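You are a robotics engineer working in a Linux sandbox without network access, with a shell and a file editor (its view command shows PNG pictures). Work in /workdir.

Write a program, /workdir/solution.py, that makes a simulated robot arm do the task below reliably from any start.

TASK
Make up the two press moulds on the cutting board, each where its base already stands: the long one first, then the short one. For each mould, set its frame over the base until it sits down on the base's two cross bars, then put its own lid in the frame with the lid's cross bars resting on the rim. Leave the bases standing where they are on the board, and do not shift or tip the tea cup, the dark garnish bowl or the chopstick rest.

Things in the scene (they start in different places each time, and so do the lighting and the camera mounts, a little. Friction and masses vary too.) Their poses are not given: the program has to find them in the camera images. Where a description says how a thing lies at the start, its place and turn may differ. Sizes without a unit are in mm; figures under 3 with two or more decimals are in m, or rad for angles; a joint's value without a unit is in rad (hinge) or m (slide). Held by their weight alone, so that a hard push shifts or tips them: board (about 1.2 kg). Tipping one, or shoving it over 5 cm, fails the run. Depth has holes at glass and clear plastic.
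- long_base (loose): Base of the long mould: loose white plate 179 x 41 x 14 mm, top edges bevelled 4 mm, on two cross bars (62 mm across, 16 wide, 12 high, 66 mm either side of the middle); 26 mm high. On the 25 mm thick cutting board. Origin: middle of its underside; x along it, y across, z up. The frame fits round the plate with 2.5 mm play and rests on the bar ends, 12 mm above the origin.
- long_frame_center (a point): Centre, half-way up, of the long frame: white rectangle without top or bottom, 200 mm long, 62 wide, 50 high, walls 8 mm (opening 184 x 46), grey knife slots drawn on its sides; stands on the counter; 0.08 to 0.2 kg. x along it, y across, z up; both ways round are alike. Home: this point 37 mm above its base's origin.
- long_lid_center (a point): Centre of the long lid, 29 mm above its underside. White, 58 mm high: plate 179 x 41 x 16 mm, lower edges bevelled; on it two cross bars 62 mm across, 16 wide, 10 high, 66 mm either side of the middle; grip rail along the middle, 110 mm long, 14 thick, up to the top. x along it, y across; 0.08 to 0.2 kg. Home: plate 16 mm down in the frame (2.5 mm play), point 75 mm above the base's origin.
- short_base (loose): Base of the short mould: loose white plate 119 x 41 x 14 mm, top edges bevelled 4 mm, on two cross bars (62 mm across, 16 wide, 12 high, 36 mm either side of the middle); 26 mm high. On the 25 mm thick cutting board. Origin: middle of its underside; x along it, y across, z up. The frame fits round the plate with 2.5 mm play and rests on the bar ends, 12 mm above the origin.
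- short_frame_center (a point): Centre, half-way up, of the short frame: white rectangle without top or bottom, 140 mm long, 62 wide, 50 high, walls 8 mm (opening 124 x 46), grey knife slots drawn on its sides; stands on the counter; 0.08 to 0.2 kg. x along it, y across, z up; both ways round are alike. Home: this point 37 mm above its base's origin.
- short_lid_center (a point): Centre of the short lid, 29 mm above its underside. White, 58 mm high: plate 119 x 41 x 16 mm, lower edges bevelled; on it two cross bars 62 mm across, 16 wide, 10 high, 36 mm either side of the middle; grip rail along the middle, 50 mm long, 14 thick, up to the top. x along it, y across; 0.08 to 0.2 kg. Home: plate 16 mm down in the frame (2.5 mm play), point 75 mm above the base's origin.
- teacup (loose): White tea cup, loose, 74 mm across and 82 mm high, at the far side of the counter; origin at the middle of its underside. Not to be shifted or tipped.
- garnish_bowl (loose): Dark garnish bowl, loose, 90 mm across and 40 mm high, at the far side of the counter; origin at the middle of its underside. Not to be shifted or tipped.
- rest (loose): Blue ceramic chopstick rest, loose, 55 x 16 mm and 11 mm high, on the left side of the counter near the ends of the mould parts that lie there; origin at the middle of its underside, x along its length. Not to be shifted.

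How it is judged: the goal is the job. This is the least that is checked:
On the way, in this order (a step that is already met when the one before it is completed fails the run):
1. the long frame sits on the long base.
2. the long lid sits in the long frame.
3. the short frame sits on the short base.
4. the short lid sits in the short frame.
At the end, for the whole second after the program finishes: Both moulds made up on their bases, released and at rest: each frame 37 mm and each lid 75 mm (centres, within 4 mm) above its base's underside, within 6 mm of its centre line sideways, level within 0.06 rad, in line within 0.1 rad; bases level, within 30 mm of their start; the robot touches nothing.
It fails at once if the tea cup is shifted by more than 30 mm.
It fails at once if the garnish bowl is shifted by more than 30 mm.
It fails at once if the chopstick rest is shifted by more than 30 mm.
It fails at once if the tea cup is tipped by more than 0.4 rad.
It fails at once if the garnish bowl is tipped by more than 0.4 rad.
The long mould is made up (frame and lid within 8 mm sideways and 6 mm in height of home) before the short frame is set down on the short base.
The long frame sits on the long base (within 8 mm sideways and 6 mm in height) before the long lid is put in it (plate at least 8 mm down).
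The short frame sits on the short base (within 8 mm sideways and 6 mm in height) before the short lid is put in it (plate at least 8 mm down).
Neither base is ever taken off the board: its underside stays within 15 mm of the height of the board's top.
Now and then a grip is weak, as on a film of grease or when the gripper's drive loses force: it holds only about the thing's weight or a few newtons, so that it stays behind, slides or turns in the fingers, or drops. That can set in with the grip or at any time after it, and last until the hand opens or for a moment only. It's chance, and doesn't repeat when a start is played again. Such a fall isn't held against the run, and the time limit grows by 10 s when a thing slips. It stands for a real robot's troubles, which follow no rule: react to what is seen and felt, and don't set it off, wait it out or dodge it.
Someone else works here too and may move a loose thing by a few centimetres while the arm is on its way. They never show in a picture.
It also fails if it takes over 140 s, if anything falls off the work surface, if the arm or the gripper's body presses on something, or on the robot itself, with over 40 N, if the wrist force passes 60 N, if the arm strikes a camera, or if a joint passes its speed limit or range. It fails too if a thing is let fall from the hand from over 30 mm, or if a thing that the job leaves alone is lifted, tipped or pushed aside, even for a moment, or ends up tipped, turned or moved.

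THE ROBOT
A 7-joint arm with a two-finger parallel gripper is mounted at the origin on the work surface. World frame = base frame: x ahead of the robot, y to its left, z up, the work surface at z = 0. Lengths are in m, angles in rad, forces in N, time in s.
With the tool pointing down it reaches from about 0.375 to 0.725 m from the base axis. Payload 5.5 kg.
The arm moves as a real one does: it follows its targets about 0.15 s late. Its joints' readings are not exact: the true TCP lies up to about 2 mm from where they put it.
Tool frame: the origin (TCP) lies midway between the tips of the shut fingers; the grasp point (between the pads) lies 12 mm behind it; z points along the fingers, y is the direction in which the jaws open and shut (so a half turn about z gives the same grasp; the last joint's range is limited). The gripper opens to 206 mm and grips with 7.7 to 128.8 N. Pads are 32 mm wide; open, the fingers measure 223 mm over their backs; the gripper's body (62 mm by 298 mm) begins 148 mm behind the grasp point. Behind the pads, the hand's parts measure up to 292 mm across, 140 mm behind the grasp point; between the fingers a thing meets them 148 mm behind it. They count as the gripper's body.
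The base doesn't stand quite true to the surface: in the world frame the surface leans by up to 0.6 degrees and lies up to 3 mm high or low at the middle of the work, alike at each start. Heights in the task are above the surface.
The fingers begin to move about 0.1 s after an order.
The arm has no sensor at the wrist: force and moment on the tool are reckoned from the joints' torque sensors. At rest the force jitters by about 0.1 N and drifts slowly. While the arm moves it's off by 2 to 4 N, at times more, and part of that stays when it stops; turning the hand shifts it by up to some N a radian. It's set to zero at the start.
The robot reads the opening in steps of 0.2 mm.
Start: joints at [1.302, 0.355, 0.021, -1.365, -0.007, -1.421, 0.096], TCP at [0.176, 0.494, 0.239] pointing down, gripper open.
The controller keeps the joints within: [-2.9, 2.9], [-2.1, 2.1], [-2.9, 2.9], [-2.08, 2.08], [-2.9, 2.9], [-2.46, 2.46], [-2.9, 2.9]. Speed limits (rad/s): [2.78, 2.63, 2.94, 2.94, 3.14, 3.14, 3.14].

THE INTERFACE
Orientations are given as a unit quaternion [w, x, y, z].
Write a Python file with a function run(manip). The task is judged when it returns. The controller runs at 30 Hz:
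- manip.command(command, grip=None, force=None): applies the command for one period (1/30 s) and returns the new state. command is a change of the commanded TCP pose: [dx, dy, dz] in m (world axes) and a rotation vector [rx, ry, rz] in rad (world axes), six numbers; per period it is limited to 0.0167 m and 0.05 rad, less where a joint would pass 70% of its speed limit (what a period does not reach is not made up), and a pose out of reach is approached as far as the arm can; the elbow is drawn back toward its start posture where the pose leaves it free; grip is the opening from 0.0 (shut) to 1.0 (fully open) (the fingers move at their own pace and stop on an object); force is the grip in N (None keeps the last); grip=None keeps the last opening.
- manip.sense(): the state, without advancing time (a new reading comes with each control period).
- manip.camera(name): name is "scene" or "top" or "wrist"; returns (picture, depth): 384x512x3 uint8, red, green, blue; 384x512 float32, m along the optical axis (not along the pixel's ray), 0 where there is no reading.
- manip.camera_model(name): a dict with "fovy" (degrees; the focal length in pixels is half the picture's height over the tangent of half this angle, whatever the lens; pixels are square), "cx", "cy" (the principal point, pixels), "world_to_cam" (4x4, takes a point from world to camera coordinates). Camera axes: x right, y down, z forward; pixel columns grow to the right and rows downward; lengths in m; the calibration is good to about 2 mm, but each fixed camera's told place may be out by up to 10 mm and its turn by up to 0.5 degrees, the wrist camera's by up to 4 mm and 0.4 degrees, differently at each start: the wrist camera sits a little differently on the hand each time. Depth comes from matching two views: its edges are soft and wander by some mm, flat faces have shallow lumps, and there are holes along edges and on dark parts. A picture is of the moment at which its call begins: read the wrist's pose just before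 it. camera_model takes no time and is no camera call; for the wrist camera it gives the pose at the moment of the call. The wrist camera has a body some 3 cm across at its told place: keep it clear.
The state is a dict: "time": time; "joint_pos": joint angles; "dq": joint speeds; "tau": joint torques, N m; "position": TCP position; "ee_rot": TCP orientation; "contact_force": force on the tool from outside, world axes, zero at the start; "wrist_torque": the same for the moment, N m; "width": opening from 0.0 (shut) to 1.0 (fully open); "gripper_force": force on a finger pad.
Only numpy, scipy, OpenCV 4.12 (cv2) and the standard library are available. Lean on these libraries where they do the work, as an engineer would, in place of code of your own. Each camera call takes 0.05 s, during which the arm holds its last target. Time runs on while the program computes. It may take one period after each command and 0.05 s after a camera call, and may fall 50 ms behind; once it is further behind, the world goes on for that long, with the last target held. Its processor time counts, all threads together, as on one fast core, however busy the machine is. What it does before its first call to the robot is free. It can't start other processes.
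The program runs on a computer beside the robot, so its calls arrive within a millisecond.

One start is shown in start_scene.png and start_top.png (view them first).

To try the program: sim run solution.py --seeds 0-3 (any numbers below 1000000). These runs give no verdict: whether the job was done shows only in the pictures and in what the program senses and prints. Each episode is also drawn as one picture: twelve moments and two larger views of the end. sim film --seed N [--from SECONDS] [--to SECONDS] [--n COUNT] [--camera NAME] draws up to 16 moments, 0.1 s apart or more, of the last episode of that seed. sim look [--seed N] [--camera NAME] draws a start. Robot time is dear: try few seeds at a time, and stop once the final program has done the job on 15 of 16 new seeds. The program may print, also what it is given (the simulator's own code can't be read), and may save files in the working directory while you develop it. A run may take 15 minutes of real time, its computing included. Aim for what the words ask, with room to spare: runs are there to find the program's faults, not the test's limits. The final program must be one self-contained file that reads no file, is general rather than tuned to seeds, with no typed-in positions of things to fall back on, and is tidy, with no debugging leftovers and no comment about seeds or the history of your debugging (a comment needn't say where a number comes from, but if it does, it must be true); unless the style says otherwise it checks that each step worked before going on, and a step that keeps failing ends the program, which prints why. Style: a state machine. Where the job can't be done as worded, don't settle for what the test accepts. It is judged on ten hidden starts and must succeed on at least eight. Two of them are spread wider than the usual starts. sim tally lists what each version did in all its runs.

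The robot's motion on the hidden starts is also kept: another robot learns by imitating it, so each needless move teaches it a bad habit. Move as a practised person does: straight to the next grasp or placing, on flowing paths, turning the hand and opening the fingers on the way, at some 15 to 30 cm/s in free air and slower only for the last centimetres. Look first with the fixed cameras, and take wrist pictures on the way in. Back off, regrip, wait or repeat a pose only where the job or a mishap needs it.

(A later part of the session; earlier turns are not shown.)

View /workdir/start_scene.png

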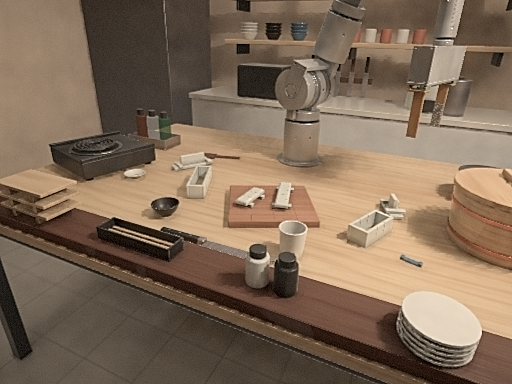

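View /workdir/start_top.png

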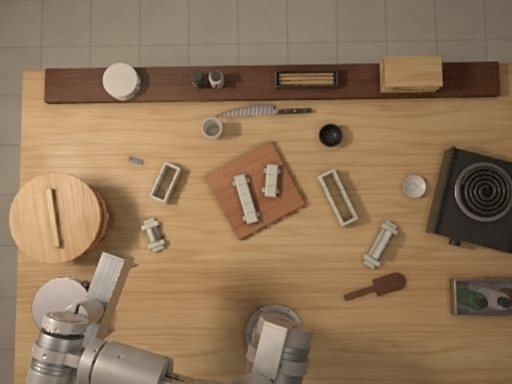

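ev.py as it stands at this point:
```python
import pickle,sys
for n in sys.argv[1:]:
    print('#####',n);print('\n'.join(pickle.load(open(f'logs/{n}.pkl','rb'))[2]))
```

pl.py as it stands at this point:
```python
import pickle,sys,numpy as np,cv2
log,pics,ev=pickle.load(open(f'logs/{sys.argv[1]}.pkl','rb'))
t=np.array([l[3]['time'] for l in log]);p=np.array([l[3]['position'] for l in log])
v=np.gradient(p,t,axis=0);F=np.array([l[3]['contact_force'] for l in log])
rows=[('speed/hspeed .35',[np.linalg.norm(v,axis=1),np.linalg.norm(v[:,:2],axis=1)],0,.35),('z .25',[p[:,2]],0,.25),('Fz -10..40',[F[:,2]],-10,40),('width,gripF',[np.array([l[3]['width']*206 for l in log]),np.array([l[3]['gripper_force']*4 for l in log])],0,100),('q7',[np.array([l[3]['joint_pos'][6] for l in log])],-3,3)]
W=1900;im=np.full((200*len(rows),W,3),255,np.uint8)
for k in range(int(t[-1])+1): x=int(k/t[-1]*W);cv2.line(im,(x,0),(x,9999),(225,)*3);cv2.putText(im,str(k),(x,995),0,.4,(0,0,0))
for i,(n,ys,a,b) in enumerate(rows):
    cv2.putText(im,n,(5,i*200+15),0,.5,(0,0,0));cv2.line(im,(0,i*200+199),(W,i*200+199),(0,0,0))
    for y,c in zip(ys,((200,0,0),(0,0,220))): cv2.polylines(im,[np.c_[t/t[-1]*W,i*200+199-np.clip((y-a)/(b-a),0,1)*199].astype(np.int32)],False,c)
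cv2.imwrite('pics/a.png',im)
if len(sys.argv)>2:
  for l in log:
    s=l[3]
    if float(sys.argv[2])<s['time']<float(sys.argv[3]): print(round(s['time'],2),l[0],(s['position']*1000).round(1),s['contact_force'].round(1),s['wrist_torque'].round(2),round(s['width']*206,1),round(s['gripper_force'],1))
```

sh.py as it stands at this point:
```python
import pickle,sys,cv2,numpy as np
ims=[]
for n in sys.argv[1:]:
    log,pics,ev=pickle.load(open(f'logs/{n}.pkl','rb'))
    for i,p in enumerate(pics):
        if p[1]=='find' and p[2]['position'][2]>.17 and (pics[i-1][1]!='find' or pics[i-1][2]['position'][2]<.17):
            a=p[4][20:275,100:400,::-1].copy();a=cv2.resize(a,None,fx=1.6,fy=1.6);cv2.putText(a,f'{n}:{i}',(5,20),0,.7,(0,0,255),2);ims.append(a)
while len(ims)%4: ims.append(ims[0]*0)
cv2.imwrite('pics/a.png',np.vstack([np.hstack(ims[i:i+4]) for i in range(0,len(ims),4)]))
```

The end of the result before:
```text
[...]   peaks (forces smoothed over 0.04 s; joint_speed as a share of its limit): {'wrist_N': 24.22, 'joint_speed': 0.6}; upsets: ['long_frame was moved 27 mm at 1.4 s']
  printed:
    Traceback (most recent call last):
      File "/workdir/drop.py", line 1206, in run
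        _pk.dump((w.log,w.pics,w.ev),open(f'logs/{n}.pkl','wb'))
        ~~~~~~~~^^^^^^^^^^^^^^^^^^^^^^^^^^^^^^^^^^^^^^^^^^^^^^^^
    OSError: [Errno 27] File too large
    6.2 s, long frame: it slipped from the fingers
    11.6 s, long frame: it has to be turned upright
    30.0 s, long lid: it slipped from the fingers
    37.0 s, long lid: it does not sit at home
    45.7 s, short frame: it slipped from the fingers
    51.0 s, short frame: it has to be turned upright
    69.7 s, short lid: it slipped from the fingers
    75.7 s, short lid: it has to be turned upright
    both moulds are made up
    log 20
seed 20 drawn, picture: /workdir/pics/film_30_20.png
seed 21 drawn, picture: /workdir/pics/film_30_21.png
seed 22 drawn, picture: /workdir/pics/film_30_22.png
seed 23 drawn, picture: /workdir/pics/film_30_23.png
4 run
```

```bash
cd /workdir; rm logs/20.pkl; touch logs/20.pkl; python3 ev.py 18 | sed -n '/^2[01]\./,$p' | head -32| cut -c1-170; python3 pl.py 18 23.6 24.5; python3 sh.py 17 18 19; du -sh logs
```

View /workdir/pics/a.png

```bash
cd /workdir; sim film --seed 23 --from 7 --to 41 --n 16
```

```text
20.68 DROP at 0.127
20.71 pic17 carry track_held 0.090/0.058 [0.1, 0.5, -33.0, 0.6, -0.2, 0.0] ag 0.83 seen 0 True hand [577. -95. 142.]
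20.71 pic17 carry track 0.100/0.050 [631.2, 16.8, 33.8, -0.1, -0.5, -26.1] ag 0.98 seen 0 True hand [577. -95. 142.]
20.89 WEAK True 0.0 w 16.5 z 0.142
21.06 == find long lid z 141.7 w 5.6 f 0.0
21.09 WEAK False 0.0 w 2.7 z 0.142
21.32 pic18 find track 0.090/0.058 [679.8, -18.1, -2.9, 0.2, -0.6, 3.7] ag 0.02 seen 0 False hand [625.   5. 140.]
22.07 pic19 find track 0.090/0.026 [635.9, 19.9, 22.7, -0.3, -0.3, -25.1] ag 0.09 seen 0 False hand [575.  -4. 186.]
22.07 pic19 find track 0.100/0.050 [635.0, 23.1, 34.5, 0.1, -0.3, -25.1] ag 0.95 seen 0 True hand [575.  -4. 186.]
22.07 pic19 find track 0.060/0.026 [592.3, -108.7, 22.9, -0.2, 0.5, 137.9] ag 0.84 seen 0 True hand [575.  -4. 186.]
22.07 pic19 find track 0.070/0.050 [676.5, 215.8, -3.0, -0.3, 0.5, 126.7] ag 0.93 seen 0 True hand [575.  -4. 186.]
22.07 pic19 find track 0.060/0.058 [420.0, 305.0, -4.6, 0.0, 0.0, 0.0] ag 0.00 seen 0 False hand [575.  -4. 186.]
22.07 pic19 find_anyhow [604.0, -54.1, 29.3, 23.7, 0.0, 155.0]
22.07 == approach long lid z 185.7 w 21.9 f 0.0
22.38 pic20 fit_points [604.6, -54.4, 29.2, -23.6, -0.4, -25.7] 673
22.38 pic20 choose_grip [-0.0, -0.0, 32.0, 0.0, 0.2, 0.1] 0.014 0.01
23.17 pic21 fit_points [603.7, -53.8, 28.9, -23.5, 0.2, -25.2] 441
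23.17 pic21 choose_grip [-35.5, -0.0, 32.0, 0.0, -0.1, -0.0] 0.014 0.022
24.28 == find long lid z 93.9 w 35.8 f 18.1
25.52 pic22 find track 0.090/0.026 [633.2, 20.8, 22.6, -0.3, -0.4, -25.5] ag 0.14 seen 0 False hand [560. -28. 189.]
25.52 pic22 find track 0.100/0.050 [635.0, 21.2, 34.3, -0.4, -0.4, -24.7] ag 0.99 seen 0 True hand [560. -28. 189.]
25.52 pic22 find track 0.060/0.026 [592.4, -108.7, 22.7, 0.2, 0.3, 137.7] ag 0.78 seen 0 True hand [560. -28. 189.]
25.52 pic22 find track 0.070/0.050 [676.0, 215.6, -3.2, 0.2, 0.5, 126.8] ag 0.89 seen 0 True hand [560. -28. 189.]
25.52 pic22 find track 0.060/0.058 [420.0, 305.0, -4.6, 0.0, 0.0, 0.0] ag 0.00 seen 0 False hand [560. -28. 189.]
25.52 pic22 find_anyhow [604.1, -54.7, 29.0, 23.4, 0.3, 154.2]
25.52 == approach long lid z 188.6 w 36.0 f 0.0
26.07 pic23 fit_points [604.1, -54.9, 29.1, -23.5, -0.4, -25.7] 727
26.07 pic23 choose_grip [-0.0, -0.0, 32.0, 0.0, 0.2, 0.1] 0.014 0.01
26.82 pic24 fit_points [604.4, -52.3, 28.1, -23.6, -0.6, -26.8] 339
26.82 pic24 choose_grip [-35.5, -0.0, 32.0, 0.0, 0.3, 0.1] 0.014 0.022
27.91 == find long lid z 93.9 w 36.0 f 22.6
29.14 pic25 find track 0.090/0.026 [632.8, 20.9, 22.6, -0.0, -0.2, -24.6] ag 0.00 seen 0 False hand [561. -26. 189.]
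23.62 approach [597.4 -15.4 107.4] [-0.5 -3.5 -0.5] [ 1.23 -0.21  0.1 ] 36.0 0.0
23.65 approach [594.  -14.5 108.9] [-0.9 -4.6 -1.5] [ 0.99 -0.25  0.14] 36.0 0.0
23.68 approach [591.6 -13.2 110.8] [-2.2 -3.9 -0.3] [ 1.05 -0.24  0.3 ] 36.0 0.0
23.72 approach [590.2 -11.6 112.8] [-1.4 -3.8  0.8] [ 1.17 -0.17  0.23] 36.0 0.0
23.75 approach [589.8  -9.8 114.6] [-1.6 -3.8  1.7] [ 1.21 -0.2   0.31] 36.0 0.0
23.78 approach [590.2  -8.  115.9] [-0.4 -2.8  2. ] [ 1.14 -0.22  0.19] 36.0 0.0
23.82 approach [590.8  -6.5 116.4] [-0.1 -2.1  2.3] [ 1.08 -0.28  0.19] 36.0 0.0
23.85 approach [591.4  -5.2 116.1] [-0.2 -2.2  3.2] [ 1.24 -0.27  0.3 ] 36.0 0.0
23.88 approach [591.9  -4.4 114.9] [-1.6 -2.4  1.3] [ 1.33 -0.31  0.52] 36.0 0.0
23.92 approach [592.1  -4.1 113.3] [-0.2 -1.6  2.5] [ 1.34 -0.32  0.36] 36.0 0.0
23.95 approach [591.8  -4.3 111.3] [-0.1 -2.   2.3] [ 1.37 -0.33  0.41] 36.0 0.0
23.98 approach [591.1  -5.  109. ] [-0.3 -2.4  1.9] [ 1.29 -0.34  0.4 ] 36.0 0.0
24.02 approach [589.9  -6.1 106.5] [-0.6 -2.1  1.9] [ 1.28 -0.32  0.41] 36.0 0.0
24.05 approach [588.4  -7.3 103.9] [-0.4 -3.1  0.9] [ 1.23 -0.31  0.35] 36.0 0.0
24.08 approach [586.8  -8.5 101.5] [-0.8 -2.8  0.4] [ 1.2  -0.29  0.31] 36.0 0.0
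24.12 approach [585.5  -9.5  99.4] [-0.8 -3.3  1.1] [ 1.36 -0.19  0.29] 36.0 0.0
24.15 approach [584.4 -10.4  97.5] [-0.2 -3.3  0.3] [ 1.19 -0.23  0.15] 36.0 0.0
24.18 approach [583.9 -10.9  95.9] [-0.3 -2.7  0.2] [ 1.13 -0.26  0.15] 36.0 0.0
24.22 approach [583.7 -11.4  94.6] [-0.7 -0.7  6.5] [0.9  0.12 0.12] 36.0 4.0
24.25 approach [583.3 -12.3  94. ] [-4.2 -0.5 34.1] [-1.62  2.42 -0.4 ] 36.0 17.4
24.28 approach [582.8 -13.3  93.9] [-6.4 -1.5 36.2] [-1.76  2.94 -0.46] 35.8 18.1
24.32 find [582.5 -14.2  93.7] [-8.4 -0.5 36.1] [-1.59  3.5  -0.6 ] 35.8 18.0
24.35 find [582.1 -15.1  93.8] [-8.3 -1.1 29.3] [-1.23  2.98 -0.48] 35.8 14.8
24.38 find [582.  -15.5  93.9] [-6.4 -1.5 23.9] [-0.85  2.26 -0.29] 35.8 11.9
24.42 find [581.9 -15.6  93.9] [-4.9 -1.7 23.4] [-1.06  1.77 -0.12] 35.8 11.9
24.45 find [582.  -15.5  93.9] [-6.2 -1.7 22.8] [-0.96  2.03 -0.22] 35.8 11.8
24.48 find [582.3 -15.2  94.1] [-4.2 -1.1 15.4] [ 0.01  1.36 -0.14] 36.0 8.0
799M	logs
```

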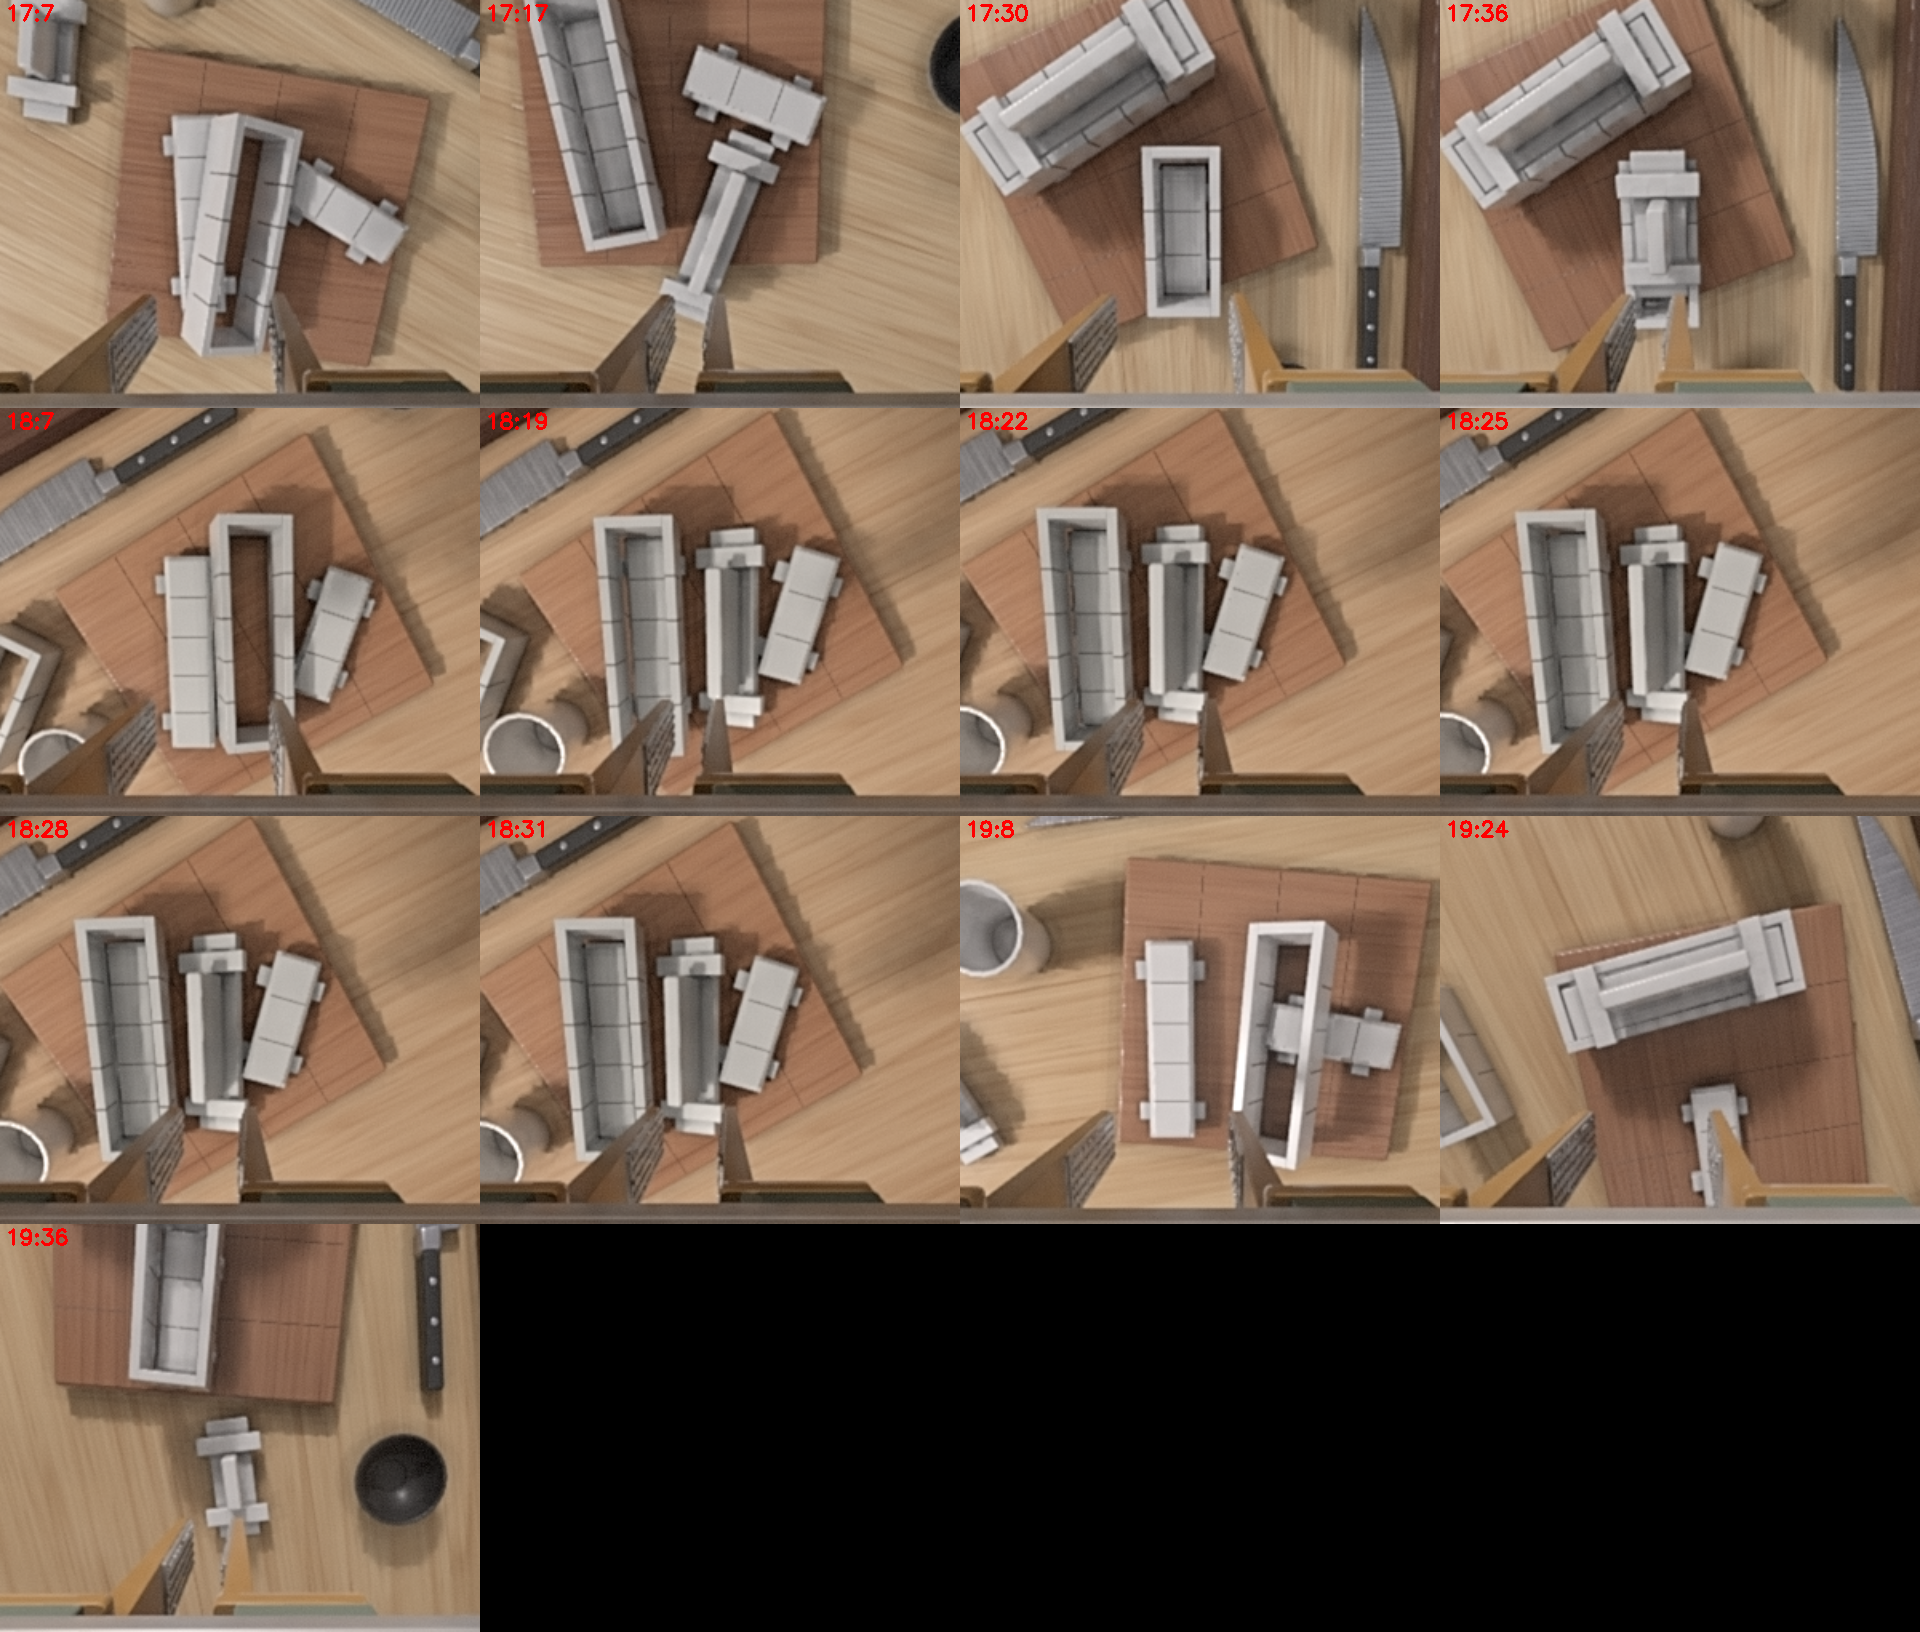

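```text
picture: /workdir/pics/part_0_23.png
```

View /workdir/pics/part_0_23.png

```bash
cd /workdir; python3 ev.py 17 19 | grep -vE "find track|choose_grip" | cut -c1-140 | grep -E "==|False|anyhow|DROP|release|fit_p" | head -150
```

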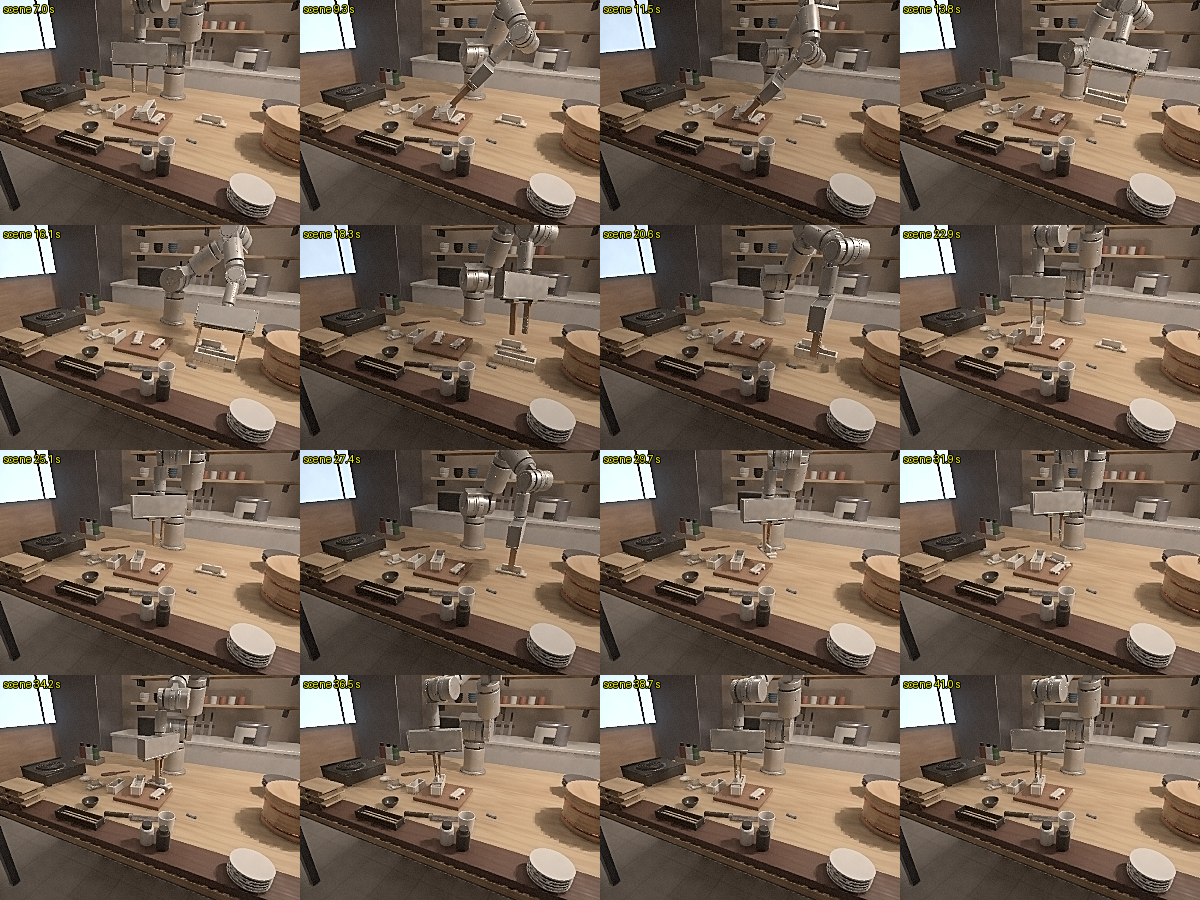

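```text
0.00 == survey long frame z 238.1 w 206.0 f 0.0
0.05 == approach long frame z 238.1 w 206.0 f 0.0
5.19 == grasp long frame z 28.8 w 78.1 f 0.0
5.62 == carry long frame z 20.0 w 62.1 f 14.0
7.59 DROP at 0.077
7.92 == find long frame z 137.3 w 52.1 f 0.0
7.96 WEAK False 0.0 w 44.2 z 0.137
9.11 pic7 find_anyhow [573.9, 27.3, 76.7, 151.8, 0.6, -160.0]
9.11 == approach long frame z 182.7 w 70.0 f 0.0
9.54 pic8 fit_points [566.4, 49.8, 32.7, 28.4, -0.5, 20.1] 1281
10.32 pic9 fit_points [564.5, 51.2, 32.3, 28.7, -0.7, 19.6] 385
12.14 == grasp long frame z 65.1 w 77.9 f 0.0
12.57 == carry long frame z 58.1 w 62.1 f 14.0
14.07 == set_down long frame z 87.9 w 62.1 f 14.0
14.81 == release long frame z 59.4 w 62.1 f 14.0
15.11 pic12 release track 0.100/0.050 [569.0, 79.2, 29.9, -0.3, -0.6, 29.8] ag 0.98 seen 0 True hand [568.  79.  59.]
15.11 == approach long lid z 59.0 w 69.8 f 0.0
18.06 == grasp long lid z 32.1 w 36.0 f 0.0
18.52 == carry long lid z 23.6 w 14.0 f 14.0
19.84 DROP at 0.217
20.18 == find long lid z 137.0 w 5.6 f 0.0
20.21 WEAK False 0.0 w 2.7 z 0.137
21.62 pic17 find_anyhow [515.4, -40.8, 17.7, 0.5, 0.5, 177.2]
21.62 == approach long lid z 183.0 w 21.9 f 0.0
23.38 == grasp long lid z 59.2 w 36.0 f 0.0
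23.84 == carry long lid z 50.3 w 14.0 f 14.0
25.43 == set_down long lid z 129.6 w 14.0 f 14.0
26.23 == release long lid z 97.7 w 14.0 f 14.0
26.56 pic23 release track 0.090/0.058 [568.1, 79.3, 64.4, 0.2, -0.4, 29.9] ag 1.00 seen 0 True hand [567.  79.  97.]
26.56 == approach short frame z 97.3 w 21.9 f 0.0
29.61 == grasp short frame z 29.1 w 78.1 f 0.0
30.04 == carry short frame z 19.8 w 62.1 f 14.0
33.21 DROP at 0.005
33.59 == find short frame z 117.2 w 52.1 f 0.0
33.62 WEAK False 0.0 w 44.2 z 0.112
34.98 pic30 find_anyhow [639.8, -35.7, 30.1, -0.3, -0.1, 89.0]
34.98 == approach short lid z 179.8 w 70.0 f 0.0
37.88 == grasp short lid z 35.3 w 36.0 f 0.0
38.35 == carry short lid z 25.3 w 14.0 f 14.0
40.25 DROP at 0.052
40.58 == find short lid z 178.0 w 5.6 f 0.0
40.62 WEAK False 0.0 w 2.7 z 0.178
41.43 pic36 find_anyhow [643.0, -17.7, 72.3, 0.5, 10.3, -89.8]
41.43 == approach short lid z 180.4 w 21.9 f 0.0
43.02 == grasp short lid z 113.5 w 36.0 f 0.0
43.48 == carry short lid z 104.3 w 14.0 f 14.0
44.48 == set_down short lid z 125.1 w 14.0 f 14.0
45.28 == release short lid z 98.1 w 14.0 f 14.0
45.62 pic41 release track 0.060/0.058 [641.8, -36.7, 64.8, -0.5, -0.0, 88.6] ag 0.89 seen 0 True hand [642. -36.  98.]
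45.62 == finish  z 97.8 w 21.9 f 0.0
0.00 == survey long frame z 238.1 w 206.0 f 0.0
0.05 == approach long frame z 238.1 w 206.0 f 0.0
5.07 == grasp long frame z 32.3 w 78.1 f 0.0
5.50 == carry long frame z 22.4 w 62.1 f 14.0
7.93 DROP at 0.051
8.23 pic6 carry track_held 0.100/0.050 [-4.1, -8.7, -41.2, -2.9, 28.7, -2.4] ag 0.01 seen 0 False hand [594.  47. 132.]
8.23 pic6 carry track 0.090/0.026 [601.6, 60.1, 23.3, 0.0, 0.8, -8.2] ag 0.93 seen 0 False hand [594.  47. 132.]
8.23 == put_down long frame z 132.1 w 59.0 f 0.0
8.32 WEAK False 0.0 w 40.2 z 0.126
8.32 == find long frame z 125.9 w 40.2 f 0.0
9.67 pic8 find_anyhow [586.7, -24.4, 79.8, -151.2, -0.0, 167.3]
9.67 == approach long frame z 184.2 w 70.0 f 0.0
10.28 pic9 fit_points [582.4, -47.8, 35.9, -28.5, -0.2, -12.7] 821
11.00 pic10 fit_points [581.1, -47.8, 36.3, -28.6, -0.1, -13.3] 345
12.78 == grasp long frame z 67.3 w 78.1 f 0.0
13.22 == carry long frame z 61.6 w 62.1 f 14.0
14.80 == set_down long frame z 91.5 w 62.1 f 14.0
15.50 == release long frame z 63.4 w 62.1 f 14.0
15.80 pic14 release track 0.100/0.050 [602.8, 63.4, 33.8, 0.2, -0.1, -8.3] ag 0.97 seen 0 True hand [602.  63.  63.]
15.80 == approach long lid z 63.0 w 69.8 f 0.0
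18.35 == grasp long lid z 37.9 w 36.0 f 0.0
18.82 == carry long lid z 29.3 w 14.0 f 14.0
20.28 DROP at 0.059
20.58 WEAK False 13.7 w 13.9 z 0.139
21.50 == set_down long lid z 143.3 w 13.9 f 13.8
22.27 == release long lid z 122.4 w 13.9 f 13.8
22.40 pic20 release track 0.090/0.058 [601.8, 63.2, 68.2, 0.0, 0.0, -8.0] ag 0.98 seen 0 True hand [601.  63. 122.]
22.40 == approach short frame z 121.8 w 16.8 f 0.0
25.25 == grasp short frame z 33.5 w 78.1 f 0.0
25.68 == carry short frame z 24.0 w 62.1 f 14.0
27.47 DROP at 0.238
27.80 == find short frame z 180.2 w 52.1 f 0.0
27.83 WEAK False 0.0 w 44.2 z 0.180
28.82 pic25 find_anyhow [367.3, 79.2, 45.1, 179.7, -0.0, 90.7]
28.82 == approach short frame z 185.5 w 70.0 f 0.0
30.89 == grasp short frame z 31.8 w 78.1 f 0.0
31.32 == carry short frame z 24.0 w 62.1 f 14.0
34.04 == set_down short frame z 94.4 w 62.1 f 14.0
34.77 == release short frame z 63.6 w 62.1 f 14.0
35.08 pic31 release track 0.070/0.050 [584.3, -94.7, 33.5, -0.4, 0.2, 74.9] ag 0.96 seen 0 True hand [584. -95.  62.]
35.08 == approach short lid z 61.7 w 69.8 f 0.0
37.69 == grasp short lid z 38.2 w 36.0 f 0.0
38.16 == carry short lid z 28.9 w 14.0 f 14.0
39.14 DROP at 0.223
39.48 == find short lid z 140.1 w 5.6 f 0.0
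39.51 WEAK False 0.0 w 2.7 z 0.140
40.99 pic36 find_anyhow [600.5, -258.5, -3.8, 0.8, -0.2, -92.0]
40.99 == approach short lid z 187.5 w 21.9 f 0.0
42.73 == grasp short lid z 37.7 w 36.0 f 0.0
43.20 == carry short lid z 29.1 w 14.0 f 14.0
44.98 == set_down short lid z 133.6 w 14.0 f 14.0
45.78 == release short lid z 101.0 w 14.0 f 14.0
46.12 pic42 release track 0.060/0.058 [584.7, -94.4, 67.7, -0.5, 0.4, 75.5] ag 0.93 seen 0 True hand [585. -94. 101.]
46.12 == finish  z 100.7 w 21.9 f 0.0
```

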